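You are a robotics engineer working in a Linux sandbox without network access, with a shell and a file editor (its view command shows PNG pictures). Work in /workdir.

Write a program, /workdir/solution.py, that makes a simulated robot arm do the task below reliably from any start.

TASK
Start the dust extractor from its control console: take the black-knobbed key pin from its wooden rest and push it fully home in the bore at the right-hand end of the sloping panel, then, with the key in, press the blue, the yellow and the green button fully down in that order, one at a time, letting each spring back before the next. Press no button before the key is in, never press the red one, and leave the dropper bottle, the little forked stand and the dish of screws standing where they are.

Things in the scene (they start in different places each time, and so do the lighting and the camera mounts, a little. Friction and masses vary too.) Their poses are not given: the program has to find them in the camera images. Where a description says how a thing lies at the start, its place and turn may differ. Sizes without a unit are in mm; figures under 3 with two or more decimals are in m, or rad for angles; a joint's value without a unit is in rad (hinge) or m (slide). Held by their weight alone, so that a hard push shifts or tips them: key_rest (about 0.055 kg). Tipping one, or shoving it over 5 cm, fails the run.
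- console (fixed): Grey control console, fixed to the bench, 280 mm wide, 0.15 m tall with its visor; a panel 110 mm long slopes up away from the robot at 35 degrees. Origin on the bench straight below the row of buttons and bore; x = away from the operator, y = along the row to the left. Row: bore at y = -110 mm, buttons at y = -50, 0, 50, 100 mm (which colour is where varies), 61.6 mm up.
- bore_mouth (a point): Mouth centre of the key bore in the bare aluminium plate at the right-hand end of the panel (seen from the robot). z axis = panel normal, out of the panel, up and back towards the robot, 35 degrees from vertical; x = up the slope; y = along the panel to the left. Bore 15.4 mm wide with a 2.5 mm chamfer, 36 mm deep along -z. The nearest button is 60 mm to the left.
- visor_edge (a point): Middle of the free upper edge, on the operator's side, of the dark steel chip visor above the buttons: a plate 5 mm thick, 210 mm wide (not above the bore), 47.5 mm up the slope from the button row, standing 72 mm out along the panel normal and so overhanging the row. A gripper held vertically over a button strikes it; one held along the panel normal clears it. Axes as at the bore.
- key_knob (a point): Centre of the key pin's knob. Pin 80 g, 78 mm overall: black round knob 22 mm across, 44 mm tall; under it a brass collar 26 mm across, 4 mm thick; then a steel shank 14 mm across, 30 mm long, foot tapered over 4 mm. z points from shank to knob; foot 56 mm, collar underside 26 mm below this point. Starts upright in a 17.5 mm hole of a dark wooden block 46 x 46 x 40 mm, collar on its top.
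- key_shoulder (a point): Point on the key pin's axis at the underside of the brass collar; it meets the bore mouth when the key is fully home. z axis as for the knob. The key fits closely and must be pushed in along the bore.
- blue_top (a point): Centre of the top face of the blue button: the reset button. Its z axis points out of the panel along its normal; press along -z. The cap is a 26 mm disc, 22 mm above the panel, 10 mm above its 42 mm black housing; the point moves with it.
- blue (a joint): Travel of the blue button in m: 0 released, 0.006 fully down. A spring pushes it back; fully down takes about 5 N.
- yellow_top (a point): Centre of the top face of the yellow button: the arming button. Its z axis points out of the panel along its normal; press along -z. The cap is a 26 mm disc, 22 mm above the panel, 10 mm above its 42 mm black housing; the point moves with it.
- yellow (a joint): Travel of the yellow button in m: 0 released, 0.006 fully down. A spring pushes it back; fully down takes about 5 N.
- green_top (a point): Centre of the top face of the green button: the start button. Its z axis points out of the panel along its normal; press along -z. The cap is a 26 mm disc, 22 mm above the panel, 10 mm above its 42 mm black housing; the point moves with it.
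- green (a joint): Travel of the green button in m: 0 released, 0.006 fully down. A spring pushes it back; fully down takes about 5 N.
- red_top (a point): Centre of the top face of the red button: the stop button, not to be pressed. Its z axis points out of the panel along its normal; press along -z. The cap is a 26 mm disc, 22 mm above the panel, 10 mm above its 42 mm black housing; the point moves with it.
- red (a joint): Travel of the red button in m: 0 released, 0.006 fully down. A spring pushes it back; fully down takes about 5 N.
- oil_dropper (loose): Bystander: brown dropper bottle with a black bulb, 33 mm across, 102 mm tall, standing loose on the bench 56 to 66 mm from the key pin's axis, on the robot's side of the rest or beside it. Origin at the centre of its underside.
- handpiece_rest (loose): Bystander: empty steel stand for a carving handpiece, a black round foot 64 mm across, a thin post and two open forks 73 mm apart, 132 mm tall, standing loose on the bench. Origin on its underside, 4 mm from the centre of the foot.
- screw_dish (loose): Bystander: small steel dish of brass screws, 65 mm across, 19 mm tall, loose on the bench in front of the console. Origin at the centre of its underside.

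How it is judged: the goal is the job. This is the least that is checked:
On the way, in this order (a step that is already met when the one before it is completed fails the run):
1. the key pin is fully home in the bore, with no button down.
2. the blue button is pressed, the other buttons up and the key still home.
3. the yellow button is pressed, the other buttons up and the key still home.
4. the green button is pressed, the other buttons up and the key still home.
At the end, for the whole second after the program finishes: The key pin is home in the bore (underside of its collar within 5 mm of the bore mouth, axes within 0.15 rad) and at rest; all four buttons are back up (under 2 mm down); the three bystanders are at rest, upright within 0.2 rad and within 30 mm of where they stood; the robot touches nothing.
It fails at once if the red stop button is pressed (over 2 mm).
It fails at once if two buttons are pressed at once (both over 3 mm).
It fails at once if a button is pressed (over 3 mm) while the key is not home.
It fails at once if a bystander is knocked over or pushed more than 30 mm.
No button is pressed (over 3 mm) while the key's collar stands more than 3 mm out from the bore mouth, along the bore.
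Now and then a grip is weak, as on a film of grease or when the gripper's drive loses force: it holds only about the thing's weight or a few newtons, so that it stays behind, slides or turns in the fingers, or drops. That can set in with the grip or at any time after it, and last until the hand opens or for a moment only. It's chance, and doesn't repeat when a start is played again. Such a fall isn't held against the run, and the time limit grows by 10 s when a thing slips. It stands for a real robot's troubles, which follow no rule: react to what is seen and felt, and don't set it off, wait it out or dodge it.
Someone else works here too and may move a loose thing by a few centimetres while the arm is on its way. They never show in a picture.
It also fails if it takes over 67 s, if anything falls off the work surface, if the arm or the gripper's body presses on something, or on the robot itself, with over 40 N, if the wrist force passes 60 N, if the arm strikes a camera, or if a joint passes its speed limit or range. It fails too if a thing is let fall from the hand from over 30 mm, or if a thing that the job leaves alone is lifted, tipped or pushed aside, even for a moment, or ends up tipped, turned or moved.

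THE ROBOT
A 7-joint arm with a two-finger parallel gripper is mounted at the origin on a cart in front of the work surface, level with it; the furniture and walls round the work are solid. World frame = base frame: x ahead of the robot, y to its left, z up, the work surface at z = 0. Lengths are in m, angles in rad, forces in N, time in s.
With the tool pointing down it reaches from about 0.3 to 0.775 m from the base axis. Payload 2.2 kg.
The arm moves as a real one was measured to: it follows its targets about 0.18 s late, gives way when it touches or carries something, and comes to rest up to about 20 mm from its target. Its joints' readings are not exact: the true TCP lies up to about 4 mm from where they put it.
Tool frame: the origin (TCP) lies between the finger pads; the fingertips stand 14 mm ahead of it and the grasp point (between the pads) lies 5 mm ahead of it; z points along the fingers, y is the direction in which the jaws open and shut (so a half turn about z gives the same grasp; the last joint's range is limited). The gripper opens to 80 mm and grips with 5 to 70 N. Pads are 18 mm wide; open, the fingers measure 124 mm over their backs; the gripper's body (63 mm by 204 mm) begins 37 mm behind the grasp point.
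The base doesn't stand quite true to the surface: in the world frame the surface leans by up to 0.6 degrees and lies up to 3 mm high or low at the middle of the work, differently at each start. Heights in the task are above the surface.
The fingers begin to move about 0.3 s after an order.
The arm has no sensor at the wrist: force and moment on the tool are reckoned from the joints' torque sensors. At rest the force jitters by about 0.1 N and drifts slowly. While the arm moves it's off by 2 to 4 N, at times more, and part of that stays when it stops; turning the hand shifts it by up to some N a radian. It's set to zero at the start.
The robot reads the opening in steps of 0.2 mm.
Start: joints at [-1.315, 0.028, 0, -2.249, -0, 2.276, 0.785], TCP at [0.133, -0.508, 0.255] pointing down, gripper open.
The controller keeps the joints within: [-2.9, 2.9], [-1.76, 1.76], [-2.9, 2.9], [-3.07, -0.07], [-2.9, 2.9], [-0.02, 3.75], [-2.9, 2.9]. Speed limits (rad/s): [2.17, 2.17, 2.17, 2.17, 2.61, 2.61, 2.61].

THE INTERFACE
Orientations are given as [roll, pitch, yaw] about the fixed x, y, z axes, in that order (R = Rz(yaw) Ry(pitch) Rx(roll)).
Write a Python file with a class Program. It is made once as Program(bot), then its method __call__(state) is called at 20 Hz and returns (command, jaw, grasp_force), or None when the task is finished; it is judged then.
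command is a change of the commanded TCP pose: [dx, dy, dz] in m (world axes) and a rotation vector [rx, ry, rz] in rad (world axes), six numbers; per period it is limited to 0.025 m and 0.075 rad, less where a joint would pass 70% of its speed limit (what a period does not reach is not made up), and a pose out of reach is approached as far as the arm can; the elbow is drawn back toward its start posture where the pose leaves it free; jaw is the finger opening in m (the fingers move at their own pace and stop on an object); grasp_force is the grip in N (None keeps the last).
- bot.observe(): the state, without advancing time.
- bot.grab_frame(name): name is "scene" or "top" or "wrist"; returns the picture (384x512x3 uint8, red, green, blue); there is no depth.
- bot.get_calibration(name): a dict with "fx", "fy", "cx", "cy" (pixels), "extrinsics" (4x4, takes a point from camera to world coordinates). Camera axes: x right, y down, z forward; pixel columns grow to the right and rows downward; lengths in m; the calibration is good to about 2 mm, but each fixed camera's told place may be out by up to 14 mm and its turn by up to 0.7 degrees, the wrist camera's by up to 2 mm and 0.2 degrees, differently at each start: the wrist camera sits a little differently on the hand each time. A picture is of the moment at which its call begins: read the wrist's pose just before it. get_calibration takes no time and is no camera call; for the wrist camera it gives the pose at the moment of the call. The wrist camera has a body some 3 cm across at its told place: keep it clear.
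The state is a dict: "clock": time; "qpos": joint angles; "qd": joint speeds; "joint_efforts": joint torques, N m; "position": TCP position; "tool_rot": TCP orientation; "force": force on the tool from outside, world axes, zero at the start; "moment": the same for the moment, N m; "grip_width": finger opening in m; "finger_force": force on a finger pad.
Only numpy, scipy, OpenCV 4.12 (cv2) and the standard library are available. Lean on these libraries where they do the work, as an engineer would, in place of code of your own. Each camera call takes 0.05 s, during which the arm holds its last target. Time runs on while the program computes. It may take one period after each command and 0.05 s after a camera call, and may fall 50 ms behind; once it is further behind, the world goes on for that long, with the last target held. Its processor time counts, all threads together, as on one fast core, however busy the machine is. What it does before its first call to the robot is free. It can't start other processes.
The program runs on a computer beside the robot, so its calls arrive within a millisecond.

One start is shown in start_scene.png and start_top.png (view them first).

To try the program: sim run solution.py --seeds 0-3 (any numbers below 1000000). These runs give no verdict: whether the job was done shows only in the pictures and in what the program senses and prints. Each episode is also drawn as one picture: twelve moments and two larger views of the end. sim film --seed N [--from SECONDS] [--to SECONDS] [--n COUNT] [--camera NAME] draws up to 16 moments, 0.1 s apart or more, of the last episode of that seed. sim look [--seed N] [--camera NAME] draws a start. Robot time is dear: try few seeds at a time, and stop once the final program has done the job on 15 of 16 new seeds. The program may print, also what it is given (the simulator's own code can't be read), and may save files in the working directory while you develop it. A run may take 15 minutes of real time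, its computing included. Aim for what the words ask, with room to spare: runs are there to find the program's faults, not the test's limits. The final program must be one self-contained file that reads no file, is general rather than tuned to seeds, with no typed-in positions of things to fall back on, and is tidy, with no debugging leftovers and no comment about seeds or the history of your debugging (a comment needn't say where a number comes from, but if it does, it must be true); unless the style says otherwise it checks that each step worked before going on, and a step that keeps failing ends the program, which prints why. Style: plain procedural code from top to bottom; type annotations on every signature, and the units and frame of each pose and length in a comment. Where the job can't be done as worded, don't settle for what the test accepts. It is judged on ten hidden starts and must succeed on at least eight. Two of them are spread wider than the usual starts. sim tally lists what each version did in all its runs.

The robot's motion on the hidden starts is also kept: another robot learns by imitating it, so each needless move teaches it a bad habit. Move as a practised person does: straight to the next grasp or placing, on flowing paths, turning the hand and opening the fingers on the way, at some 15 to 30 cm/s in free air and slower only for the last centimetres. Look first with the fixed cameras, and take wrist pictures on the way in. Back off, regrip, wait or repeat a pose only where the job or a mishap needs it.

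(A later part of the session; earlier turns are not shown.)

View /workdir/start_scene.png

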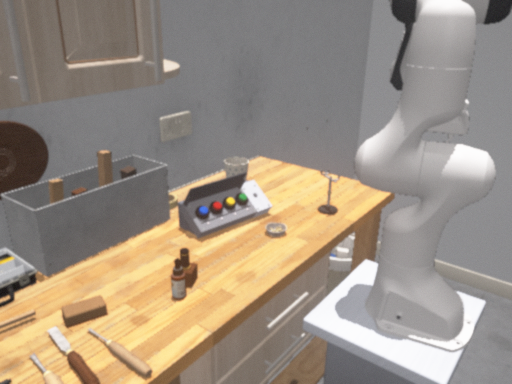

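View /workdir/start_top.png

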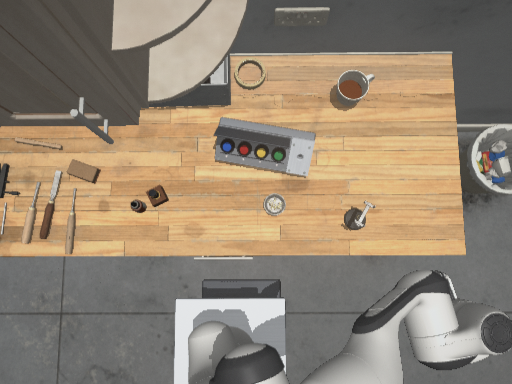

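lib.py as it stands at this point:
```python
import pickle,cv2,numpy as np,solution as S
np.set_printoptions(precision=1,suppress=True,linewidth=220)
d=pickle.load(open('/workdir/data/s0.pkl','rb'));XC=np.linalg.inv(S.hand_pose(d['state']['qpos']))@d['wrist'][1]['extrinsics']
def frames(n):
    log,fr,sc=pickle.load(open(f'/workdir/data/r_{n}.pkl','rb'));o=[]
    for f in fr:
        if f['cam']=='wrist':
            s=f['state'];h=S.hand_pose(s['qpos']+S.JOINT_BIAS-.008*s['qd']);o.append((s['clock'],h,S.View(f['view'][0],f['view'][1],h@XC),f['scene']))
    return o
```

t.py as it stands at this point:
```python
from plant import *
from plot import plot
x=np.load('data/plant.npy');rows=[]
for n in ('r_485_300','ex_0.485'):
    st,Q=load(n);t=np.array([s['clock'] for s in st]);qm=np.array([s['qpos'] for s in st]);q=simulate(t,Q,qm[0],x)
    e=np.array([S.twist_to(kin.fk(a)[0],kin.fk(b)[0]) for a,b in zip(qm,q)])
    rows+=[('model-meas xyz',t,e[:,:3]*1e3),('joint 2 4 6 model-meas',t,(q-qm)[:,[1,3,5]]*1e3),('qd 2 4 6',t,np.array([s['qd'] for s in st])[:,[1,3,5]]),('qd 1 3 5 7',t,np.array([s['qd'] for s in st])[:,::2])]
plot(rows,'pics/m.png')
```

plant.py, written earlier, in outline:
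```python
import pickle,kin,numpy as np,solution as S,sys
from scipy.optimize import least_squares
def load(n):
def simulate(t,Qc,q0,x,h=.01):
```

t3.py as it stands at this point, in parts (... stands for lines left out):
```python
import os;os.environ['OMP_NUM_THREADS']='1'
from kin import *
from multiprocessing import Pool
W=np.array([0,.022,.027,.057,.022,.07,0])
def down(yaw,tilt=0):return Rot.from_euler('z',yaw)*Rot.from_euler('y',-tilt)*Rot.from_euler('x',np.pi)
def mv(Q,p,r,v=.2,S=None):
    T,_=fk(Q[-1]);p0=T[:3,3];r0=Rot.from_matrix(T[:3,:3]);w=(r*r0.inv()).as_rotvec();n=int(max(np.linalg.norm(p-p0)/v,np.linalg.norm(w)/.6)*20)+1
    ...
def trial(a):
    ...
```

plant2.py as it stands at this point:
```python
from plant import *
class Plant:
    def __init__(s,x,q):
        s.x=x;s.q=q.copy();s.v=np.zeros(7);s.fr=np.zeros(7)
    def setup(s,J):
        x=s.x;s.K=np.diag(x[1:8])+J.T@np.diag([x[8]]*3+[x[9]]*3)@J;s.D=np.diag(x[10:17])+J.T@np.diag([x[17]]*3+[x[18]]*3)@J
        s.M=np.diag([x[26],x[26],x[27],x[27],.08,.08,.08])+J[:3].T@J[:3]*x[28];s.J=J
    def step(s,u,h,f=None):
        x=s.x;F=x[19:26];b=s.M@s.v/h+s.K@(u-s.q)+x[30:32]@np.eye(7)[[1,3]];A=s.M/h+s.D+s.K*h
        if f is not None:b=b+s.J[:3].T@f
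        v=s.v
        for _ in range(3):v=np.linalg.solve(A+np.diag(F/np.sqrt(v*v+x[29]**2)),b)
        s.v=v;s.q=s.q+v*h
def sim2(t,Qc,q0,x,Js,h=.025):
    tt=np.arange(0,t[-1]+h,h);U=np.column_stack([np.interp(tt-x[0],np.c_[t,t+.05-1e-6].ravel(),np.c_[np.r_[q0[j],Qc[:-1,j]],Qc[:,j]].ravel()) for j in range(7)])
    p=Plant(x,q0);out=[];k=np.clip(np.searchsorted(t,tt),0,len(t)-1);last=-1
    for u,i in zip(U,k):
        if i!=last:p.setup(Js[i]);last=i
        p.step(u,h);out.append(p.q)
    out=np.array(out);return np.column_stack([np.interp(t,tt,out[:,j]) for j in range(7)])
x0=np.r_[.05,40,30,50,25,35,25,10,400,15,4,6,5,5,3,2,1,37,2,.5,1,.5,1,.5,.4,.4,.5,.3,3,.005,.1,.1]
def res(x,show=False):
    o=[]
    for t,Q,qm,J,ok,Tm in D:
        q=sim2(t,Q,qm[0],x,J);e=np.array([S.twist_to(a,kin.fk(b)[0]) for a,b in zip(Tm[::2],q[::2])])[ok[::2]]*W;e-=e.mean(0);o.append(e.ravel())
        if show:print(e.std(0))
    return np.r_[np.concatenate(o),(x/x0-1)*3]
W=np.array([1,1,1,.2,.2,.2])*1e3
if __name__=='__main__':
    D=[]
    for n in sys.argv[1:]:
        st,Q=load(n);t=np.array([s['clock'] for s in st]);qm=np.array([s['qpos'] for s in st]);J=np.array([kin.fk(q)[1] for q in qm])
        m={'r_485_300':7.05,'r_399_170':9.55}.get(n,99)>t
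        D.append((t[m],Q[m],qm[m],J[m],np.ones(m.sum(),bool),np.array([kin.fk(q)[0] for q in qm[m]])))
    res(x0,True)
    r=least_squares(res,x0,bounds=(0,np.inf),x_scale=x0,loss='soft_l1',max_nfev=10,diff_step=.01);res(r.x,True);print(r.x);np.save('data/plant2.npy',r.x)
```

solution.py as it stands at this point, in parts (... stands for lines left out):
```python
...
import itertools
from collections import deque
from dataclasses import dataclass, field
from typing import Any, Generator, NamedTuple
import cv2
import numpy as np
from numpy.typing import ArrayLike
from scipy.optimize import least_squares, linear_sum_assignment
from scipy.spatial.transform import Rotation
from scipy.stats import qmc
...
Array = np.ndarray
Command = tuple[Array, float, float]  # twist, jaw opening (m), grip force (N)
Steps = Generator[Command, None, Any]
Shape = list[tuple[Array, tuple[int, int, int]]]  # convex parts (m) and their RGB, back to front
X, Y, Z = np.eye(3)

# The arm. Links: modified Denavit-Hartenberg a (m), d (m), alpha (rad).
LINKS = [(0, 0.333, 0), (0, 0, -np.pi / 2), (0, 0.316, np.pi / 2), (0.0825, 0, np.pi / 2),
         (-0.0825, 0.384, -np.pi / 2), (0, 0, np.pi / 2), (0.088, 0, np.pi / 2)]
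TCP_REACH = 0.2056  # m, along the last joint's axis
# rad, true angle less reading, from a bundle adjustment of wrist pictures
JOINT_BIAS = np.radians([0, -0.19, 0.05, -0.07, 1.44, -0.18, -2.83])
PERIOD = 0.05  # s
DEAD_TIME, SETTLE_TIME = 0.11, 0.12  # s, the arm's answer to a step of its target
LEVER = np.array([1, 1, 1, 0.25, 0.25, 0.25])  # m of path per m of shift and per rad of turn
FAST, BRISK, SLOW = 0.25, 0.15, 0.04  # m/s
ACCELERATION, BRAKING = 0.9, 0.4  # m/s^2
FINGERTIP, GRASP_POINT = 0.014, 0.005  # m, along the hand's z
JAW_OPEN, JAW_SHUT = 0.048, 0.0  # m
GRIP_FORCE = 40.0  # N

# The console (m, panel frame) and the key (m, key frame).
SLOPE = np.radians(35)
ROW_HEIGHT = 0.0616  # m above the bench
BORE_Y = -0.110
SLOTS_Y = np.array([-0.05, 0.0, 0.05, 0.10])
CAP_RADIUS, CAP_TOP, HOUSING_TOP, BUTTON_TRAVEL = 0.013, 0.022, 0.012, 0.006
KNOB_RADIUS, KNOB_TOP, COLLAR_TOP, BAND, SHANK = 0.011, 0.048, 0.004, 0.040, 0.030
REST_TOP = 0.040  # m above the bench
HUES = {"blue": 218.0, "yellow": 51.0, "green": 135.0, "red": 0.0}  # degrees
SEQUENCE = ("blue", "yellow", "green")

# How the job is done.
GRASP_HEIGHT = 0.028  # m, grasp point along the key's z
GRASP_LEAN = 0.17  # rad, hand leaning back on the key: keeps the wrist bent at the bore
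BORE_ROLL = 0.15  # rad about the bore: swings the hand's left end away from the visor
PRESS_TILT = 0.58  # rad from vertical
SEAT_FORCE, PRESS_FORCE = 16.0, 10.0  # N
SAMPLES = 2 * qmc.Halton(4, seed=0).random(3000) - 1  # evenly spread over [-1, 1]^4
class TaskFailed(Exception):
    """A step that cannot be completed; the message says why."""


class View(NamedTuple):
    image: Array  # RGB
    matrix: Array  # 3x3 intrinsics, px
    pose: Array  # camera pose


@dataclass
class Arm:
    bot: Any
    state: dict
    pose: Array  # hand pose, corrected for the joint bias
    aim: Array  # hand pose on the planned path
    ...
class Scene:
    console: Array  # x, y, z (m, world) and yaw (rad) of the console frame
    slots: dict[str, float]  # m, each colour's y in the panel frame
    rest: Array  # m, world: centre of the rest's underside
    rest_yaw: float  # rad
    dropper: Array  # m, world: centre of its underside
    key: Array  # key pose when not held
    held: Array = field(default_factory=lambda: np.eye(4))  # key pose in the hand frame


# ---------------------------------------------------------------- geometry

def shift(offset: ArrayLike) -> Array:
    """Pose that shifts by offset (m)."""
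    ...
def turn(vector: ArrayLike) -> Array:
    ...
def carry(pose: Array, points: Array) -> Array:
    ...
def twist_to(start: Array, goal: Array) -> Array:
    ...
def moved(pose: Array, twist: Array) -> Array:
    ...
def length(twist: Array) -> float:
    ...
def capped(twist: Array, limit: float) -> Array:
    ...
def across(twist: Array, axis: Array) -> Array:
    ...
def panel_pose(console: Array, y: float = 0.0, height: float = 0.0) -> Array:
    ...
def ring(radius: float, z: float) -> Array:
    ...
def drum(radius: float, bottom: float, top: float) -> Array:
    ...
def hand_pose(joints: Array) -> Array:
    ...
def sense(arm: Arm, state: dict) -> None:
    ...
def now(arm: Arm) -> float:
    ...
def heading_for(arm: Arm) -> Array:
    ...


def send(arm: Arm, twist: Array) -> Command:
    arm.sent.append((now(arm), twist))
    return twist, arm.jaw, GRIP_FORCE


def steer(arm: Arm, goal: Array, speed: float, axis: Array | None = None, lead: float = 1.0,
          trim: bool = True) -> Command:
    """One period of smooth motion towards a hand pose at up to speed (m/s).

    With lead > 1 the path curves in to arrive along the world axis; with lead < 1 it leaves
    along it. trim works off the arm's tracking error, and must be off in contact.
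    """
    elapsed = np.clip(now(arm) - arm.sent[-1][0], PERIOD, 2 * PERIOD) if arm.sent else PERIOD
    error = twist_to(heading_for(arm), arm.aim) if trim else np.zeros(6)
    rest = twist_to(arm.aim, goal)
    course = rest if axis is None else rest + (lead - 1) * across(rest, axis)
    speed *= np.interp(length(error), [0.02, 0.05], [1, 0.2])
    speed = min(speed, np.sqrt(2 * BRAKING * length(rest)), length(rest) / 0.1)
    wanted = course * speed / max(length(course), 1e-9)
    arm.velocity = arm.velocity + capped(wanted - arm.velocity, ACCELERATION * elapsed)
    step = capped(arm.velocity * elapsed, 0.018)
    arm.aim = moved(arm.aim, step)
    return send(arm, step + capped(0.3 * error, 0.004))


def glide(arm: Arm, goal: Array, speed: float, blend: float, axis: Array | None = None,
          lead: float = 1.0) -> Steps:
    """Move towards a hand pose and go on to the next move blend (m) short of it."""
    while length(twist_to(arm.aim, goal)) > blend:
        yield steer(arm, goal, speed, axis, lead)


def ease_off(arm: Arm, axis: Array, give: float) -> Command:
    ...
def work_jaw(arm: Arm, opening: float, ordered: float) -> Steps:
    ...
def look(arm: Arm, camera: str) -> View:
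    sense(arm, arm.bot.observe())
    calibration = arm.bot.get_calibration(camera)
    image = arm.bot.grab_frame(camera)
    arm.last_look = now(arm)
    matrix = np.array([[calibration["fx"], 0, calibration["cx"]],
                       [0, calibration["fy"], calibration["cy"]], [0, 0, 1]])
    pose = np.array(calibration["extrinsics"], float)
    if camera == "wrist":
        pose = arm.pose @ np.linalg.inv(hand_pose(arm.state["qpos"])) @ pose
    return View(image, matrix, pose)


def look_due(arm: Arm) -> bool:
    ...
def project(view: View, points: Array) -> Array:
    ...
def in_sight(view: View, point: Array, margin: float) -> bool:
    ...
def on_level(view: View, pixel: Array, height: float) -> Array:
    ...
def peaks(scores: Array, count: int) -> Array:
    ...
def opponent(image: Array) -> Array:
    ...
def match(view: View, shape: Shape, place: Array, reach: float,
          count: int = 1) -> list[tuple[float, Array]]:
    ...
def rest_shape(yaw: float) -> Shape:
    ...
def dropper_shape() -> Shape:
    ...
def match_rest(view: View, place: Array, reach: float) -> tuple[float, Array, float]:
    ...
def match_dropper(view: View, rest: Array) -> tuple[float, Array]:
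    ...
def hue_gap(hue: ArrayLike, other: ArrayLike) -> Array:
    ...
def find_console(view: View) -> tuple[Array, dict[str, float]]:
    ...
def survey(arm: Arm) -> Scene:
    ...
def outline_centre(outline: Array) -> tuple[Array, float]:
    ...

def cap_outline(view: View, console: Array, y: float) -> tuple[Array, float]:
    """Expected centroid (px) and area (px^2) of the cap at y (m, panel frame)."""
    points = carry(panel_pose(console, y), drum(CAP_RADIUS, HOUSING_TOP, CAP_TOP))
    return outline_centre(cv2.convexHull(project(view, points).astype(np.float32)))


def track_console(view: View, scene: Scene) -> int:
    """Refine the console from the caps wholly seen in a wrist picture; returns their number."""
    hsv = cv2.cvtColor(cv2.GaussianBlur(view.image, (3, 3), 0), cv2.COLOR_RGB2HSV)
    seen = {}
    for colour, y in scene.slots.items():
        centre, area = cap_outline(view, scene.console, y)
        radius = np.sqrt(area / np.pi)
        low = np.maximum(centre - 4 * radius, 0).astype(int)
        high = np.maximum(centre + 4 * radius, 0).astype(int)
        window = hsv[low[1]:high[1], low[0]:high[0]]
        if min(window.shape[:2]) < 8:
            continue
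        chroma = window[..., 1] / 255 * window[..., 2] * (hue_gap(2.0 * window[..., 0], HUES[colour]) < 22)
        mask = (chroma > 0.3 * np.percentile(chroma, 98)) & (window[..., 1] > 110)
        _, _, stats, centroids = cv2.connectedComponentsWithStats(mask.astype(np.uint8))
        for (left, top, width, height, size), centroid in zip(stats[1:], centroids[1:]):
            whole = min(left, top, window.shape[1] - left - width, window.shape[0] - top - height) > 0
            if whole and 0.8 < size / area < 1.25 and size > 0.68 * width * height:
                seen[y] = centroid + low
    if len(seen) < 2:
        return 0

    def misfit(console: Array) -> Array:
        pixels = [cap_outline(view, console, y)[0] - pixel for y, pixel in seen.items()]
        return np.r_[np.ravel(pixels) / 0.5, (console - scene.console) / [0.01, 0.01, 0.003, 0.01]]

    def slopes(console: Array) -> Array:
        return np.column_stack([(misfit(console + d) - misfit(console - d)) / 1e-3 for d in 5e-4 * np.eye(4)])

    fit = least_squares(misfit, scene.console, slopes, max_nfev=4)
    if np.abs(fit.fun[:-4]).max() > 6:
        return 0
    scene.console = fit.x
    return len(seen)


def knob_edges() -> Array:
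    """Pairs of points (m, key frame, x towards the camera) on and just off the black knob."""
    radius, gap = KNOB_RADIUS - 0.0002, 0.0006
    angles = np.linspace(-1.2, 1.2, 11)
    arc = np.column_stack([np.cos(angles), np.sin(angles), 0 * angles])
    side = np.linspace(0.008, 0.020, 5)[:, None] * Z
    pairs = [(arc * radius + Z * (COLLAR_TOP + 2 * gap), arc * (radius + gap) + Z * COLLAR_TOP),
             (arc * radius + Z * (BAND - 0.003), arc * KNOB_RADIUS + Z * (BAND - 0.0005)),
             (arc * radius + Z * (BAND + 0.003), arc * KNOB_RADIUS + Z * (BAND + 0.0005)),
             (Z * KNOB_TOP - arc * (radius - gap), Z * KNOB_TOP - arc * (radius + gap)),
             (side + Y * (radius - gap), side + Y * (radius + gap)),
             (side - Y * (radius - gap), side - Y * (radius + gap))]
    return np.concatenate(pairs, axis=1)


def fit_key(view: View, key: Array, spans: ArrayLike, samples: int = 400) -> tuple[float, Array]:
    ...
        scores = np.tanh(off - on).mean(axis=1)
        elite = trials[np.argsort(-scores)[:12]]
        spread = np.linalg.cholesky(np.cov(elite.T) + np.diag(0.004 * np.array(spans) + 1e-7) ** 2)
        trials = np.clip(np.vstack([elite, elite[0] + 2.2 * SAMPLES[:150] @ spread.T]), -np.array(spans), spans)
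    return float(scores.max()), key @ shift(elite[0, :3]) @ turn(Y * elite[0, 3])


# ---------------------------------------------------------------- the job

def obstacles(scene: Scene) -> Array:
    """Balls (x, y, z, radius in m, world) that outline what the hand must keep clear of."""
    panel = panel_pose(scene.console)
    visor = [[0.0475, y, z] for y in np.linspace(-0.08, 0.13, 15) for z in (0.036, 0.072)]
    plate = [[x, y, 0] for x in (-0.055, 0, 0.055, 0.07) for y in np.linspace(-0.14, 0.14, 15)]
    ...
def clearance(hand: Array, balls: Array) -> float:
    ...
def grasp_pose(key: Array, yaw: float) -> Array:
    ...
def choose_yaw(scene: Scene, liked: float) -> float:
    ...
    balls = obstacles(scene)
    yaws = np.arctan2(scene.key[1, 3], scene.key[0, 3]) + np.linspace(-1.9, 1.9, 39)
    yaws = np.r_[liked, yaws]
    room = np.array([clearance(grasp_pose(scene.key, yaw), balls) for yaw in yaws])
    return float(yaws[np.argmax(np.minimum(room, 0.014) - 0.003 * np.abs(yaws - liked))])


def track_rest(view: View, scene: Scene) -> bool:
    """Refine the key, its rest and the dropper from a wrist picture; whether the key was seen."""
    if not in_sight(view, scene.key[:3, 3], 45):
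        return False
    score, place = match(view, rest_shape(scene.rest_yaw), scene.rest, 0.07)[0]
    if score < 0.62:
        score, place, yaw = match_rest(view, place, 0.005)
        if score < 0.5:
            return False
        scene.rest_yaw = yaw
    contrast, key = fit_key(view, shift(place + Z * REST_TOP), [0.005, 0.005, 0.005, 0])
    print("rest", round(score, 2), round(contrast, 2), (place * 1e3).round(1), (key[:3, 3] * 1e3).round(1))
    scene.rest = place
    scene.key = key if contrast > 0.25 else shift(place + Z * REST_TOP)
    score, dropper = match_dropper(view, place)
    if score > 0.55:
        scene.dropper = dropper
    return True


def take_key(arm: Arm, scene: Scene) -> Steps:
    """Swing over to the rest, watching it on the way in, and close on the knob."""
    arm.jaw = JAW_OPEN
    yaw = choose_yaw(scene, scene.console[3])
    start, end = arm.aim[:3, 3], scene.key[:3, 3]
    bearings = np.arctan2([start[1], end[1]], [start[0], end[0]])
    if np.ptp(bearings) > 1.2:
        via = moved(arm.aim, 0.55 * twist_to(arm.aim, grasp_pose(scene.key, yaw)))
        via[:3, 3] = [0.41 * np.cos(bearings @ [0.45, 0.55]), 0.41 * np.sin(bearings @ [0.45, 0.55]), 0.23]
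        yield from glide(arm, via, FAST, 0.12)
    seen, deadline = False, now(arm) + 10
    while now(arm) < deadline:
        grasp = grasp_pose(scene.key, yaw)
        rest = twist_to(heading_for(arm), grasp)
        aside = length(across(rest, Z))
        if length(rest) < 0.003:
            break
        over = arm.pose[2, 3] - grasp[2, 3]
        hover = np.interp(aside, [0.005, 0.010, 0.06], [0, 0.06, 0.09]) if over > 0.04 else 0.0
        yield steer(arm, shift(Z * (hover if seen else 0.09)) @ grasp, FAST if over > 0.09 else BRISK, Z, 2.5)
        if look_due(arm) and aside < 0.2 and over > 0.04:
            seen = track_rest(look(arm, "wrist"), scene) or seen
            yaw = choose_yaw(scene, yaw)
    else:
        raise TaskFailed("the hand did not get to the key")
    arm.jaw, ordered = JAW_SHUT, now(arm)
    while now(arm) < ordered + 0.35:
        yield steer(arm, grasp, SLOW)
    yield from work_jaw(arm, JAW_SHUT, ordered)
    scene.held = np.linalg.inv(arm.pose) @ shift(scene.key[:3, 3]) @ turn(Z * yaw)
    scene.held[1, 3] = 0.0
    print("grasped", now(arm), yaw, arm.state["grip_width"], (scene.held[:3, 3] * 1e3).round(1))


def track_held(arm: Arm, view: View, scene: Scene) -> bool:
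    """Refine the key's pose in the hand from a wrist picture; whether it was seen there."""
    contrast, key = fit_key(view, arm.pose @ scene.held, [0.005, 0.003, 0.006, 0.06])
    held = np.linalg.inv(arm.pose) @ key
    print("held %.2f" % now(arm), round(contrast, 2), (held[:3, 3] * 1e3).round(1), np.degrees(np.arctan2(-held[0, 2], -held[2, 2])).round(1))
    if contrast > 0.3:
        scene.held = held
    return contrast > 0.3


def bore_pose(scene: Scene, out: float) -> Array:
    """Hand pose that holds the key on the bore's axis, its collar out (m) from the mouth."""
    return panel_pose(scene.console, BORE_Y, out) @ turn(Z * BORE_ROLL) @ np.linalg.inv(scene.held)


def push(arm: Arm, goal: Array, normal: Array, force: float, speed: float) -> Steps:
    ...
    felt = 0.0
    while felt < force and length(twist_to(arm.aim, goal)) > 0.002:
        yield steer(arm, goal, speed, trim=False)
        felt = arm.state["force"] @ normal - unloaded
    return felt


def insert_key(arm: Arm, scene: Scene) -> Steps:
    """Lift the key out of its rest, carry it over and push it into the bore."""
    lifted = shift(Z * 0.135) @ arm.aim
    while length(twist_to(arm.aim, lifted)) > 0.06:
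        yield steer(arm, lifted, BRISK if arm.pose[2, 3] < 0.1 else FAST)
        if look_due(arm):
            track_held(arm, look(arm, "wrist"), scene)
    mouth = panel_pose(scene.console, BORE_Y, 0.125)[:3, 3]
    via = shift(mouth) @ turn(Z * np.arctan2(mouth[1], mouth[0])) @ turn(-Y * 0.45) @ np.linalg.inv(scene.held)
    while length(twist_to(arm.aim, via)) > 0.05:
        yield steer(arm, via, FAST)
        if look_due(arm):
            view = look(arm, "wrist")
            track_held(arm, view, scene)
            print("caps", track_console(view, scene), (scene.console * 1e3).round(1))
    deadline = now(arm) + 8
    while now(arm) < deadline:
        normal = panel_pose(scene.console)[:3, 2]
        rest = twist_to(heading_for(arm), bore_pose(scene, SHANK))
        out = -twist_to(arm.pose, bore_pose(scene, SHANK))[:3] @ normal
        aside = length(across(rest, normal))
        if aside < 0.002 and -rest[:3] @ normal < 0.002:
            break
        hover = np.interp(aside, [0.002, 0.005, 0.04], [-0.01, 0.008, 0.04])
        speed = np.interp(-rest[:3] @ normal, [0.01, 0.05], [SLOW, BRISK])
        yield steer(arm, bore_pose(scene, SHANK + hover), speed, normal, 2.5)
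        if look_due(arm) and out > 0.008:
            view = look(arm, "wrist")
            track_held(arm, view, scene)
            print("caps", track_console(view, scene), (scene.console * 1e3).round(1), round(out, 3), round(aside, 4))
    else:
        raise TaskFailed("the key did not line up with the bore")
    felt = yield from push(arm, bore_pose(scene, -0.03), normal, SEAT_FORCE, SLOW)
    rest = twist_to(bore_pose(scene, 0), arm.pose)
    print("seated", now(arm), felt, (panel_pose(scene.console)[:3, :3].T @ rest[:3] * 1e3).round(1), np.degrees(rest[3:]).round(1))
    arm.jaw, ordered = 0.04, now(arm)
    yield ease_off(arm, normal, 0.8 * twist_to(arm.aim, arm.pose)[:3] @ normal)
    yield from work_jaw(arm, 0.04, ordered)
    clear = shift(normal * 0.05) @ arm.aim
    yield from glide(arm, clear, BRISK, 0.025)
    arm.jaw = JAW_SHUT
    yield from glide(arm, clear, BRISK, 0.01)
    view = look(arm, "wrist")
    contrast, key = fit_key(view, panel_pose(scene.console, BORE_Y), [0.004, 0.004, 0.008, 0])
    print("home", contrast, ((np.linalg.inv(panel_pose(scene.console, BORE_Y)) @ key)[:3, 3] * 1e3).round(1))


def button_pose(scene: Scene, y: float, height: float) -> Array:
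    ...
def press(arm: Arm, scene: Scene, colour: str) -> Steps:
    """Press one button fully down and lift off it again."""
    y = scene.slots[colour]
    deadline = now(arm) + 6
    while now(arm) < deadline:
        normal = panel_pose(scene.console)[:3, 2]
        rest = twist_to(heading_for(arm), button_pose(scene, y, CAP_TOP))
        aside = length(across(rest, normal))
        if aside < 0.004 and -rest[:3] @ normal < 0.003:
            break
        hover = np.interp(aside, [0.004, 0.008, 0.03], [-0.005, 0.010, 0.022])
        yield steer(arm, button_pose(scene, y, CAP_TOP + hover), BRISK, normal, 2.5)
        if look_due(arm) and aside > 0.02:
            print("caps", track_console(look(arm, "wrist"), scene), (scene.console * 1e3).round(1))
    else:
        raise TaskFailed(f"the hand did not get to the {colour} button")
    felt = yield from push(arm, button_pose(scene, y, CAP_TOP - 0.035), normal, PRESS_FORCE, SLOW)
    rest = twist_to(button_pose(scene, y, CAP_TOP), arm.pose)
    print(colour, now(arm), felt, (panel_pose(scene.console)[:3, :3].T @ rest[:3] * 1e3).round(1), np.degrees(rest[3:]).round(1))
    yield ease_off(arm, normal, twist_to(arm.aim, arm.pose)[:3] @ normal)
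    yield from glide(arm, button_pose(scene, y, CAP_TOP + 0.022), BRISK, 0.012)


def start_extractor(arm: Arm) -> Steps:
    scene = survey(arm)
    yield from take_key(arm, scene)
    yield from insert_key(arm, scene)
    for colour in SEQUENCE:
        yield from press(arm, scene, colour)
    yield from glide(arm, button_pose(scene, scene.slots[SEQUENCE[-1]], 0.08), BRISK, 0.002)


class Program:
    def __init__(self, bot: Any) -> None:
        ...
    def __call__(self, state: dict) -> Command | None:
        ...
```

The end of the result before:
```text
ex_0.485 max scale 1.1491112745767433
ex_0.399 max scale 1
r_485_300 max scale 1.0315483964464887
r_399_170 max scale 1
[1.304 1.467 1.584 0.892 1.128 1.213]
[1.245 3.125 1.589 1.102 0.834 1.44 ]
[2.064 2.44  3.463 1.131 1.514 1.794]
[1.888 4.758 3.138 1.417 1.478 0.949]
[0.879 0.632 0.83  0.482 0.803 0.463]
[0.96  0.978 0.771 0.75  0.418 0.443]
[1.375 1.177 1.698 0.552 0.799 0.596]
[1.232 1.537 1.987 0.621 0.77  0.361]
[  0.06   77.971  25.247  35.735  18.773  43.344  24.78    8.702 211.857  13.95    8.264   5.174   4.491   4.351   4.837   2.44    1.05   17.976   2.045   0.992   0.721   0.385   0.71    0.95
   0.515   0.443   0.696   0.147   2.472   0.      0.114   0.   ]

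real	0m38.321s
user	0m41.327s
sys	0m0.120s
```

```bash
cd /workdir; cat > edit1.py <<'E'
import re
s=open('solution.py').read()
def cut(a,b,new):
    global s
    i=s.index(a);j=s.index(b,i);s=s[:i]+new+s[j:]
s=s.replace("KNOB_RADIUS, KNOB_TOP, COLLAR_TOP, BAND, SHANK = 0.011, 0.048, 0.004, 0.040, 0.030","KNOB_RADIUS, KNOB_TOP, COLLAR_TOP, SHANK = 0.011, 0.048, 0.004, 0.030\nBAND = (0.0374, 0.0408)  # the brass band round the knob, as measured in wrist pictures")
s=s.replace("PERIOD = 0.05  # s\n","PERIOD = 0.05  # s\nPICTURE_LAG = 0.008  # s\n")
s=s.replace('''        pose = arm.pose @ np.linalg.inv(hand_pose(arm.state["qpos"])) @ pose
    return View(image, matrix, pose)''','''        pose = hand @ np.linalg.inv(hand_pose(arm.state["qpos"])) @ pose
    return View(image, matrix, pose, hand)''')
s=s.replace('''    if camera == "wrist":''','''    hand = hand_pose(arm.state["qpos"] + JOINT_BIAS - PICTURE_LAG * arm.state["qd"])
    if camera == "wrist":''')
s=s.replace("    pose: Array  # camera pose\n","    pose: Array  # camera pose\n    hand: Array  # hand pose when the picture was taken\n")
s=s.replace("    held: Array = field","    bore: Array = field(default_factory=lambda: BORE_Y * Y)  # m, its mouth in the panel frame\n    held: Array = field")
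cut("def knob_edges","# ---------------------------------------------------------------- the job",'''def gradients(channel: Array) -> Array:
    """Slopes (levels per px) of a picture along its rows and columns."""
    smooth = cv2.GaussianBlur(channel.astype(np.float32), (0, 0), 0.8)
    return np.dstack([cv2.Sobel(smooth, -1, 1, 0, ksize=1), cv2.Sobel(smooth, -1, 0, 1, ksize=1)]) / 2


def sample(image: Array, pixels: Array) -> Array:
    return cv2.remap(image, pixels.astype(np.float32), None, cv2.INTER_LINEAR)


def track_bore(view: View, scene: Scene) -> bool:
    """Refine the bore from the two rims of its chamfer in a wrist picture; whether it was seen."""
    panel = panel_pose(scene.console)
    if not in_sight(view, carry(panel, scene.bore), 30):
        return False
    slopes = gradients(view.image[..., 1])
    trials = BORE_Y * Y + np.mgrid[-20:21, -20:21, 0:1].reshape(3, -1).T * 0.0003
    scores = np.zeros(len(trials))
    for rim in (ring(0.0102, 0), ring(0.0077, -0.0025)):
        pixels = project(view, carry(panel, rim + trials[:, None]))
        tangents = np.roll(pixels[0], 1, axis=0) - np.roll(pixels[0], -1, axis=0)
        tangents /= np.linalg.norm(tangents, axis=1, keepdims=True)
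        found = sample(slopes, pixels)
        along = np.abs((found * tangents).sum(axis=2))
        square = np.abs(found[..., 0] * tangents[:, 1] - found[..., 1] * tangents[:, 0])
        scores += ((square - along) / (np.hypot(square, along) + 5)).mean(axis=1) / 2
    print("bore", scores.max().round(2), (trials[scores.argmax()] * 1e3).round(1))
    if scores.max() > 0.2:
        scene.bore = trials[scores.argmax()]
    return bool(scores.max() > 0.2)


def knob_edges() -> Array:
    """Points (m, key frame, x towards the camera) on the black knob's edges, and just past them."""
    radius, past = KNOB_RADIUS - 0.00015, 1e-4
    angles = np.linspace(-1.3, 1.3, 13)
    arc = np.column_stack([np.cos(angles), np.sin(angles), 0 * angles])
    side = np.array([0.007, 0.010, 0.013, 0.016, 0.043, 0.046])[:, None] * Z
    edges = [(arc * radius + Z * COLLAR_TOP, arc), (arc * (radius + 0.00035) + Z * BAND[0], -arc),
             (arc * radius + Z * BAND[1], arc), (Z * KNOB_TOP - arc[::2] * radius, -arc[::2]),
             (side + Y * radius, Y), (side - Y * radius, -Y)]
    return np.concatenate([(points, points + past * outwards) for points, outwards in edges], axis=1)


def fit_key(view: View, key: Array, spans: ArrayLike, samples: int = 400) -> tuple[float, Array]:
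    """Edge contrast (0 to 1) and pose of the key near a guessed pose.

    spans: how far to search along the guess's x, y, z (m) and about its y (rad).
    """
    slopes = gradients(view.image[..., 0])
    blurred = 2 * cv2.GaussianBlur(slopes, (0, 0), 1.6)
    points, spans = knob_edges().reshape(-1, 3), np.array(spans)
    local = view._replace(pose=np.linalg.inv(key) @ view.pose)
    trials = SAMPLES[:samples] * spans
    for image in [blurred] * 2 + [slopes] * 6:
        axes = np.outer(np.sin(trials[:, 3]), X) + np.outer(np.cos(trials[:, 3]), Z)
        sides = np.cross(axes, local.pose[:3, 3] - trials[:, :3])
        sides /= np.linalg.norm(sides, axis=1, keepdims=True)
        frames = np.stack([np.cross(sides, axes), sides, axes], axis=1)
        on, past = np.split(project(local, points @ frames + trials[:, None, :3]), 2, axis=1)
        normals = (past - on) / (np.linalg.norm(past - on, axis=2, keepdims=True) + 1e-9)
        scores = np.tanh((sample(image, on) * normals).sum(axis=2) / 25).mean(axis=1)
        elite = trials[np.argsort(-scores)[:12]]
        spread = np.linalg.cholesky(np.cov(elite.T) + np.diag(0.01 * spans + 1e-7) ** 2)
        trials = np.clip(np.vstack([elite, elite[0] + 2.5 * SAMPLES[:120] @ spread.T]), -spans, spans)
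    return float(scores.max()), key @ shift(elite[0, :3]) @ turn(Y * elite[0, 3])


''')
open('solution.py','w').write(s)
E
python3 edit1.py; sed -i 's/S.View(f\[.view.\]\[0\],f\[.view.\]\[1\],h@XC)/S.View(f["view"][0],f["view"][1],h@XC,h)/' lib.py
cat > t.py <<'E'
from lib import *
import time
for n in ('485_300','399_170'):
    for t,h,v,sc in frames(n):
        inh=sc['held'][2,2]<0
        if t>(6.7 if n[0]=='4' else 8.7) or not S.in_sight(v,sc['rest'],30) and not inh:continue
        t0=time.process_time()
        if inh:
            k0=h@np.linalg.inv(S.grasp_pose(np.eye(4),0));o=[S.fit_key(v,k0,sp,N) for sp,N in(([.005,.003,.006,0],400),([.005,.003,.006,.1],400),([.02,.003,.02,.7],3000))]
            print('%.2f'%t,*['%.2f %s %.1f |'%(c,(np.linalg.inv(h)@k)[:3,3]*1e3,np.degrees(np.arcsin((np.linalg.inv(h)@k)[0,2]))) for c,k in o],'%.3f'%(time.process_time()-t0))
        else:
            sco,pl,y=S.match_rest(v,sc['rest'],.05);c,k=S.fit_key(v,S.shift(pl+[0,0,.04]),[.005,.005,.005,0]);print('%.2f rest %.2f %.2f'%(t,sco,c),pl*1e3,k[:3,3]*1e3,h[2,3].round(3))
E
python3 t.py
```

```text
1.42 rest 0.58 0.65 [ 475.  -302.3   -0. ] [ 475.7 -301.    35. ] 0.235
1.67 rest 0.65 0.70 [ 473.5 -303.1   -0. ] [ 474.9 -301.2   35.1] 0.227
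1.92 rest 0.67 0.62 [ 474.3 -303.1   -0. ] [ 474.3 -301.7   35. ] 0.215
2.17 rest 0.67 0.63 [ 473.8 -304.2   -0. ] [ 473.2 -302.2   35. ] 0.201
2.42 rest 0.71 0.74 [ 474.  -303.1   -0. ] [ 472.5 -302.7   35. ] 0.18
2.67 rest 0.74 0.76 [ 473.6 -302.6   -0. ] [ 471.9 -302.5   35.9] 0.134
3.87 0.68 [ 0.8  1.2 30.9] -9.7 | 0.68 [ 0.9  1.2 30.7] -9.7 | 0.63 [ 0.   1.7 32.4] -10.0 | 0.058
4.12 0.69 [ 0.9  1.2 30.9] -9.7 | 0.69 [ 1.1  1.1 30.6] -9.6 | 0.65 [ 0.7  1.2 30.3] -9.1 | 0.041
4.37 0.69 [ 0.6  1.3 31.1] -9.7 | 0.69 [ 0.7  1.2 31.3] -10.0 | 0.65 [ 0.9  1.1 29.9] -8.7 | 0.040
4.62 0.65 [ 0.7  1.3 31.1] -9.7 | 0.65 [ 0.8  1.2 30.9] -9.8 | 0.62 [ 1.   0.9 29.5] -8.2 | 0.040
4.87 0.62 [ 0.7  1.2 31. ] -9.7 | 0.62 [ 0.5  1.4 31.6] -10.3 | 0.53 [ 0.   1.1 30.5] -7.7 | 0.040
5.12 0.66 [ 0.7  1.3 31.1] -9.7 | 0.66 [ 0.7  1.3 31.2] -9.9 | 0.61 [ 1.5  1.2 30. ] -9.8 | 0.040
5.37 0.66 [ 0.9  1.2 30.8] -9.7 | 0.65 [ 0.5  1.3 31.3] -9.8 | 0.62 [ 0.5  1.5 32.5] -11.0 | 0.040
5.62 0.68 [ 0.6  1.3 31.1] -9.7 | 0.68 [ 0.7  1.2 30.6] -9.3 | 0.57 [-2.2  2.7 36. ] -11.9 | 0.040
5.87 0.68 [ 0.7  1.3 31. ] -9.7 | 0.68 [ 1.   1.2 30.8] -9.9 | 0.65 [ 1.   1.  29.8] -8.9 | 0.040
6.12 0.68 [ 0.8  1.3 30.9] -9.7 | 0.68 [ 0.8  1.4 31.3] -10.2 | 0.60 [ 0.4  1.4 32.1] -11.3 | 0.040
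6.37 0.69 [ 0.9  1.3 30.8] -9.7 | 0.69 [ 0.4  1.4 31.6] -10.1 | 0.50 [ 3.4 -0.1 26.7] -8.0 | 0.042
6.62 0.70 [ 0.7  1.3 31. ] -9.7 | 0.70 [ 0.6  1.4 31.3] -10.1 | 0.56 [-3.1  3.  37.7] -12.8 | 0.042
2.63 rest 0.71 0.49 [414.6 168.   -0. ] [413.5 173.   36. ] 0.223
2.88 rest 0.75 0.53 [414.  168.6  -0. ] [413.6 173.6  35. ] 0.218
3.13 rest 0.75 0.48 [414.5 169.2  -0. ] [414.1 174.   35. ] 0.211
3.38 rest 0.77 0.47 [413.9 169.4  -0. ] [413.7 172.7  35. ] 0.199
3.63 rest 0.75 0.55 [414.5 170.7  -0. ] [413.  171.1  35. ] 0.181
3.88 rest 0.70 0.65 [415.5 170.6  -0. ] [413.  171.1  35. ] 0.143
5.18 0.63 [-0.5  1.5 31.4] -9.7 | 0.63 [-0.5  1.5 31.6] -10.0 | 0.25 [-5.2  1.1 29.8] -2.6 | 0.060
5.43 0.62 [-0.5  1.5 31.4] -9.7 | 0.61 [-0.6  1.5 31.3] -9.7 | 0.46 [-5.2  3.  40.3] -14.9 | 0.045
5.68 0.63 [-0.5  1.5 31.4] -9.7 | 0.63 [-0.6  1.4 30.9] -9.0 | 0.37 [-2.   1.8 36.5] -14.7 | 0.044
5.93 0.64 [-0.5  1.5 31.4] -9.7 | 0.64 [-0.6  1.5 31.3] -9.5 | 0.45 [-3.6  2.6 37.4] -14.2 | 0.043
6.18 0.64 [-0.5  1.5 31.4] -9.7 | 0.64 [-0.6  1.4 31. ] -9.2 | 0.52 [-1.3  1.8 32.1] -10.3 | 0.046
6.43 0.63 [-0.5  1.5 31.4] -9.7 | 0.63 [-0.6  1.4 30.9] -9.0 | 0.35 [-1.4  1.  32.4] -9.1 | 0.045
6.68 0.64 [-0.6  1.5 31.3] -9.7 | 0.64 [-0.6  1.3 30.9] -9.2 | 0.59 [-2.2  1.7 32.9] -9.1 | 0.044
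6.93 0.63 [-0.6  1.5 31.3] -9.7 | 0.63 [-0.6  1.4 31.2] -9.5 | 0.60 [-0.3  1.5 31.7] -10.7 | 0.044
7.18 0.65 [-0.5  1.4 31.4] -9.7 | 0.65 [-0.6  1.3 30.9] -9.1 | 0.62 [-0.5  1.5 32.1] -10.7 | 0.044
7.43 0.69 [-0.6  1.4 31.3] -9.7 | 0.69 [-0.6  1.4 31. ] -9.2 | 0.68 [-1.1  1.3 31.2] -8.5 | 0.044
7.68 0.71 [-0.5  1.4 31.4] -9.7 | 0.71 [-0.6  1.3 31.1] -9.3 | 0.69 [-1.5  1.7 33.1] -10.8 | 0.045
7.93 0.73 [-0.6  1.4 31.3] -9.7 | 0.74 [-0.6  1.3 30.9] -9.1 | 0.73 [-1.7  1.6 32.7] -9.5 | 0.046
8.18 0.74 [-0.6  1.4 31.3] -9.7 | 0.74 [-0.6  1.2 30.7] -8.9 | 0.73 [-0.3  1.4 31.1] -9.5 | 0.045
8.43 0.72 [-0.6  1.4 31.3] -9.7 | 0.73 [-0.7  1.2 30.6] -8.7 | 0.72 [-1.9  1.8 33.4] -10.3 | 0.044
8.68 0.71 [-0.6  1.4 31.3] -9.7 | 0.72 [-0.6  1.3 31. ] -9.2 | 0.71 [-1.3  1.8 33. ] -10.6 | 0.044
```

```bash
cd /workdir; cat > edit2.py <<'E'
s=open('solution.py').read()
def cut(a,b,new):
    global s
    i=s.index(a);j=s.index(b,i);s=s[:i]+new+s[j:]
s=s.replace("[0.005, 0.005, 0.005, 0])","[0.005, 0.005, 0.003, 0])")
cut("def steer(","def glide(",'''def steer(arm: Arm, goal: Array, speed: float, axis: Array = Z, lead: float = 1.0,
          trim: bool = True) -> Command:
    """One period of smooth motion towards a hand pose at up to speed (m/s).

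    With lead > 1 the path curves in to arrive along the world axis; with lead < 1 it leaves
    along it. trim works off the arm's tracking error, and must be off in contact.
    """
    elapsed = np.clip(now(arm) - arm.sent[-1][0], PERIOD, 2 * PERIOD) if arm.sent else PERIOD
    error = twist_to(heading_for(arm), arm.aim) if trim else np.zeros(6)
    rest = twist_to(arm.aim, goal)
    course = rest + (lead - 1) * across(rest, axis)
    speed *= np.interp(length(error), [0.02, 0.05], [1, 0.2])
    speed = min(speed, np.sqrt(2 * BRAKING * length(rest)), length(rest) / 0.1)
    wanted = course * speed / max(length(course), 1e-9)
    arm.velocity = arm.velocity + capped(wanted - arm.velocity, ACCELERATION * elapsed)
    step = capped(arm.velocity * elapsed, 0.018)
    arm.aim = moved(arm.aim, step)
    return send(arm, step + capped(TRIM_GAIN * error, 0.005))


def offsets(pose: Array, goal: Array, axis: Array) -> tuple[float, float]:
    """How far (m) a pose lies out from a goal along a world axis, and off that axis."""
    twist = twist_to(goal, pose)
    return float(twist[:3] @ axis), length(across(twist, axis) * [1, 1, 1, 0.3, 0.3, 0.3])


def home_in(arm: Arm, goal: Array, axis: Array, slack: float, landing: float) -> Command:
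    """One period of curving in to a hand pose from out along a world axis.

    The goal is only passed with the hand within slack (m) of the axis, at the landing speed (m/s).
    """
    out, aside = offsets(heading_for(arm), goal, axis)
    aside = max(aside, 0.6 * offsets(arm.pose, goal, axis)[1])
    hover = np.interp(aside, [slack, 2 * slack, 0.04], [-0.02, 0.008, 0.03])
    speed = min(FAST, landing + RAMP * max(0.0, np.hypot(max(out, 0), aside) - 0.004))
    return steer(arm, shift(axis * hover) @ goal, speed, axis, LEAD)


''')
s=s.replace("blend: float, axis: Array | None = None,","blend: float, axis: Array = Z,")
s=s.replace("FINGERTIP, GRASP","TRIM_GAIN = 0.3\nRAMP, LEAD = 3.0, 3.0\nFINGERTIP, GRASP")
cut("    seen, deadline = False","    scene.held = np.linalg.inv(arm.pose)",'''    seen, deadline = False, now(arm) + 10
    while True:
        grasp = grasp_pose(scene.key, yaw)
        out, aside = offsets(heading_for(arm), grasp, Z)
        if seen and out < 0.045 and aside < 0.008:
            break
        if now(arm) > deadline:
            raise TaskFailed("the hand did not get to the key")
        yield home_in(arm, shift(Z * (0.045 if seen else 0.11)) @ grasp, Z, 0.006, 0.09)
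        if look_due(arm) and aside < 0.2:
            seen = track_rest(look(arm, "wrist"), scene) or seen
            yaw = choose_yaw(scene, yaw)
    yield from glide(arm, grasp, 0.09, 0.002, Z, LEAD)
    arm.jaw, ordered = JAW_SHUT, now(arm)
    while now(arm) < ordered + 0.45:
        yield steer(arm, grasp, SLOW)
    yield from work_jaw(arm, JAW_SHUT, ordered)
''')
s=s.replace("fit_key(view, arm.pose @ scene.held, [0.005, 0.003, 0.006, 0.06])\n    held = np.linalg.inv(arm.pose) @ key","fit_key(view, view.hand @ scene.held, [0.005, 0.003, 0.006, 0.05])\n    held = np.linalg.inv(view.hand) @ key")
s=s.replace("    return panel_pose(scene.console, BORE_Y, out) @ turn","    return panel_pose(scene.console) @ shift(scene.bore + Z * out) @ turn")
cut("    deadline = now(arm) + 8","    felt = yield from push(arm, bore_pose",'''    deadline = now(arm) + 8
    while True:
        normal = panel_pose(scene.console)[:3, 2]
        out, aside = offsets(arm.pose, bore_pose(scene, SHANK), normal)
        if out < 0.001:
            break
        if now(arm) > deadline:
            raise TaskFailed("the key did not line up with the bore")
        yield home_in(arm, bore_pose(scene, SHANK), normal, 0.0015, 0.03)
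        if look_due(arm) and out > 0.02:
            view = look(arm, "wrist")
            track_held(arm, view, scene)
            print("caps", track_console(view, scene), (scene.console * 1e3).round(1), round(out, 3), round(aside, 4))
            track_bore(view, scene)
''')
s=s.replace("fit_key(view, panel_pose(scene.console, BORE_Y), [0.004","fit_key(view, panel_pose(scene.console) @ shift(scene.bore), [0.004")
s=s.replace('''    arm.jaw, ordered = 0.04, now(arm)''','''    if rest[:3] @ normal > 0.01:
        raise TaskFailed("stuck")
    arm.jaw, ordered = 0.04, now(arm)''')
cut("    deadline = now(arm) + 6","    felt = yield from push(arm, button_pose",'''    deadline = now(arm) + 6
    while True:
        normal = panel_pose(scene.console)[:3, 2]
        out, aside = offsets(arm.pose, button_pose(scene, y, CAP_TOP), normal)
        if out < 0.003 and aside < 0.008:
            break
        if now(arm) > deadline:
            raise TaskFailed(f"the hand did not get to the {colour} button")
        yield home_in(arm, button_pose(scene, y, CAP_TOP), normal, 0.004, SLOW)
        if look_due(arm) and out > 0.04:
            print("caps", track_console(look(arm, "wrist"), scene), (scene.console * 1e3).round(1))
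''')
open('solution.py','w').write(s)
E
python3 edit2.py
cat > mock.py <<'E'
import os;os.environ['OMP_NUM_THREADS']='1'
import numpy as np,solution as S,kin,io,contextlib,sys
from plant2 import Plant
from plant import WN
from multiprocessing import Pool
XP=np.load('data/plant2.npy');XP[29]=.002
class Bot:
    def __init__(s):
        s.p=Plant(XP,kin.Q0);s.qc=kin.Q0.copy();s.t=0;s.ht=[-1,0];s.hq=[s.qc,s.qc];s.f=np.zeros(3);s.w=.08;s.jaws=[(-1,.08)];s.wall=None;s.stop=0;s.smax=0
    def observe(s):return dict(clock=s.t,qpos=s.p.q.copy(),qd=s.p.v.copy(),force=s.f.copy(),grip_width=s.w,finger_force=40.)
    def adv(s,c=None):
        if c is not None:s.qc,sc=kin.step(s.qc,c[0],k=1,w=WN,cap=.0236);s.jaws.append((s.t,c[1]));s.smax=max(s.smax,sc)
        s.ht.append(s.t+.05);s.hq.append(s.qc);s.p.setup(kin.fk(s.p.q)[1]);H=np.array(s.hq[-8:])
        for _ in range(2):
            s.t+=.025;s.f=np.zeros(3)
            if s.wall:
                P,n=s.wall;d=(P-S.hand_pose(s.p.q+S.JOINT_BIAS)[:3,3])@n;s.f=n*max(0,d)*6000
            s.p.step(np.array([np.interp(s.t-XP[0],s.ht[-8:],H[:,j]) for j in range(7)]),.025,s.f)
        j=[w for t,w in s.jaws if t<=s.t-.3][-1];s.w=max(s.stop,s.w+np.clip(j-s.w,-.005,.005))
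def run(a):
    seed,par=a
    for k,v in par.items():setattr(S,k,v)
    g=np.random.default_rng(seed);c=np.array([g.uniform(.53,.66),g.uniform(-.19,.01),0,g.uniform(-.3,.3)])
    k=np.array([g.uniform(.37,.48),[g.uniform(.13,.25),g.uniform(-.34,-.26)][seed%2],0]);an=g.uniform(1.7,4.6)
    sc=S.Scene(c,dict(zip(S.HUES,g.permutation(S.SLOTS_Y))),k,0,k+.06*np.array([np.cos(an),np.sin(an),0]),S.shift(k+[0,0,.04]));b=Bot()
    def look(arm,cam):S.sense(arm,b.observe());arm.last_look=b.t;b.adv();return S.View(None,None,None,arm.pose)
    S.look=look;S.survey=lambda arm:sc
    for f in('track_rest','track_held','track_console','track_bore'):setattr(S,f,lambda *a:True)
    S.fit_key=lambda v,k,*a:(.7,k)
    p=S.Program(b);P=S.panel_pose(c);Pi=np.linalg.inv(P);L=[];o={};last=None;out=io.StringIO()
    with contextlib.redirect_stdout(out):
      while b.t<60:
        cm=p(b.observe())
        if cm is None:break
        fn=[];gg=p.steps
        while gg is not None:fn.append(gg.gi_code.co_name);gg=gg.gi_yieldfrom
        h=p.arm.pose;L.append((b.t,h[:3,3].copy(),p.arm.aim[:3,3].copy(),b.p.q.copy(),'/'.join(fn[1:]),b.f.copy()));l=S.carry(Pi,h[:3,3]);b.wall=None
        b.stop=.021 if ('take_key' in fn or 'insert_key' in fn) and l[2]<.06 or b.w==.021 else 0
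        if 'take_key' in fn:
            e=np.linalg.norm(h[:2,3]-S.grasp_pose(sc.key,np.arctan2(h[1,0],h[0,0]))[:2,3])*1e3;o['grasp']=e;o['tg']=b.t
            if h[2,3]<.105:o['down']=max(o.get('down',0),e)
        elif 'insert_key' in fn or 'leave_key' in fn:
            foot=S.carry(Pi@h@sc.held,np.array([0,0,-.03]))-sc.bore;w=S.carry(h@sc.held,np.array([0,0,-.03]))
            if w[2]<.04 and 'mouth' not in o and np.linalg.norm(w-k)<.05:o['lift']=max(o.get('lift',0),np.linalg.norm(w[:2]-k[:2])*1e3)
            if foot[2]<-.002 and np.linalg.norm(foot)<.02 and 'mouth' not in o:o['mouth']=np.linalg.norm(foot[:2])*1e3;o['ti']=b.t
            if 'mouth' in o:b.wall=(S.bore_pose(sc,0)[:3,3],P[:3,2])
        if 'press' in fn:
            tip=S.carry(Pi@h,np.array([0,0,.014]));b.wall=(S.button_pose(sc,0,.016)[:3,3],P[:3,2])
            if tip[2]<.024:o['btn']=max(o.get('btn',0),np.hypot(tip[0],np.abs(tip[1]-S.SLOTS_Y).min())*1e3)
            o['visor']=min(o.get('visor',99),1e3*S.clearance(h,S.obstacles(sc)[:30]))
        o['F']=max(o.get('F',0),np.linalg.norm(b.f));b.adv(cm)
    o['T']=b.t;o['smax']=b.smax;Q=np.array([x[3] for x in L]);o['lim']=np.minimum(Q-kin.LO,kin.HI-Q).min();o['fail']=1.*('Stopped' in out.getvalue())
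    return o,L
def batch(par,n=16):
    with Pool(4) as p:R=[r[0] for r in p.map(run,[(i,par) for i in range(n)])]
    print(par,' '.join('%s %.1f/%.1f'%(k,np.mean([r.get(k,0) for r in R]),(min if k in('lim','visor') else max)([r.get(k,0) for r in R])) for k in('down','grasp','lift','mouth','btn','visor','F','tg','ti','T','smax','lim','fail')),flush=True)
if __name__=='__main__':
    for a in sys.argv[1:]:batch(eval('dict(%s)'%a))
E
time python3 mock.py "" TRIM_GAIN=.15 TRIM_GAIN=.6 "TRIM_GAIN=.6,SETTLE_TIME=.08" "TRIM_GAIN=.3,DEAD_TIME=.08,SETTLE_TIME=.1" "TRIM_GAIN=.5,DEAD_TIME=.05,SETTLE_TIME=.16"  "TRIM_GAIN=.5,DEAD_TIME=.15,SETTLE_TIME=.05" RAMP=2 LEAD=5
```

```text
{} down 4.2/5.5 grasp 1.8/2.3 lift 4.4/6.1 mouth 1.1/2.0 btn 66.2/71.2 visor 1.1/-1.6 F 18.9/20.6 tg 4.6/5.4 ti 8.6/10.2 T 16.4/18.2 smax 1.4/2.8 lim 0.3/0.1 fail 0.0/0.0
{'TRIM_GAIN': 0.15} down 4.5/6.0 grasp 2.5/3.0 lift 5.2/7.2 mouth 1.0/1.7 btn 66.2/71.1 visor 0.4/-2.7 F 15.6/17.4 tg 4.6/5.4 ti 8.6/10.2 T 16.7/18.4 smax 1.3/2.6 lim 0.3/0.1 fail 0.0/0.0
{'TRIM_GAIN': 0.6} down 3.5/4.6 grasp 1.2/1.8 lift 4.0/5.4 mouth 1.5/2.9 btn 66.0/70.5 visor 1.6/-0.1 F 19.1/20.4 tg 4.6/5.4 ti 8.5/10.2 T 16.2/18.5 smax 1.4/2.8 lim 0.3/0.1 fail 0.0/0.0
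{'TRIM_GAIN': 0.6, 'SETTLE_TIME': 0.08} down 4.6/6.4 grasp 0.8/2.2 lift 3.9/5.0 mouth 2.6/6.0 btn 68.1/73.7 visor -0.4/-4.0 F 24.7/26.5 tg 4.6/5.4 ti 8.3/10.4 T 16.0/18.1 smax 1.6/3.4 lim 0.2/0.1 fail 0.0/0.0
{'TRIM_GAIN': 0.3, 'DEAD_TIME': 0.08, 'SETTLE_TIME': 0.1} down 5.2/8.0 grasp 1.7/3.4 lift 4.5/5.9 mouth 2.8/5.1 btn 68.4/74.5 visor -1.8/-4.0 F 24.6/28.0 tg 4.5/5.4 ti 8.3/10.4 T 16.3/18.3 smax 1.5/3.3 lim 0.2/0.1 fail 0.0/0.0
{'TRIM_GAIN': 0.5, 'DEAD_TIME': 0.05, 'SETTLE_TIME': 0.16} down 5.4/7.3 grasp 1.1/1.6 lift 4.0/5.3 mouth 1.7/5.1 btn 65.5/71.5 visor 0.8/-2.8 F 19.0/22.5 tg 4.6/5.4 ti 8.5/10.3 T 16.5/18.3 smax 1.5/3.4 lim 0.3/0.1 fail 0.0/0.0
{'TRIM_GAIN': 0.5, 'DEAD_TIME': 0.15, 'SETTLE_TIME': 0.05} down 4.3/5.9 grasp 1.3/2.4 lift 4.1/5.7 mouth 2.0/3.7 btn 67.8/73.0 visor -0.6/-3.5 F 23.0/25.6 tg 4.6/5.4 ti 8.3/10.3 T 16.1/18.2 smax 1.5/3.1 lim 0.2/0.1 fail 0.0/0.0
{'RAMP': 2} down 4.1/5.4 grasp 1.7/2.2 lift 4.5/6.0 mouth 1.4/2.3 btn 66.3/70.1 visor 1.3/0.0 F 17.8/18.7 tg 4.6/5.5 ti 8.7/10.6 T 16.9/19.1 smax 1.4/3.0 lim 0.3/0.1 fail 0.0/0.0
{'LEAD': 5} down 5.0/6.3 grasp 1.2/2.3 lift 4.0/5.6 mouth 1.1/2.2 btn 66.1/72.0 visor 1.5/-0.1 F 18.9/20.2 tg 4.7/5.6 ti 8.8/10.6 T 16.8/18.8 smax 1.5/3.1 lim 0.2/0.1 fail 0.0/0.0

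real	0m17.613s
user	1m6.023s
sys	0m0.581s
```

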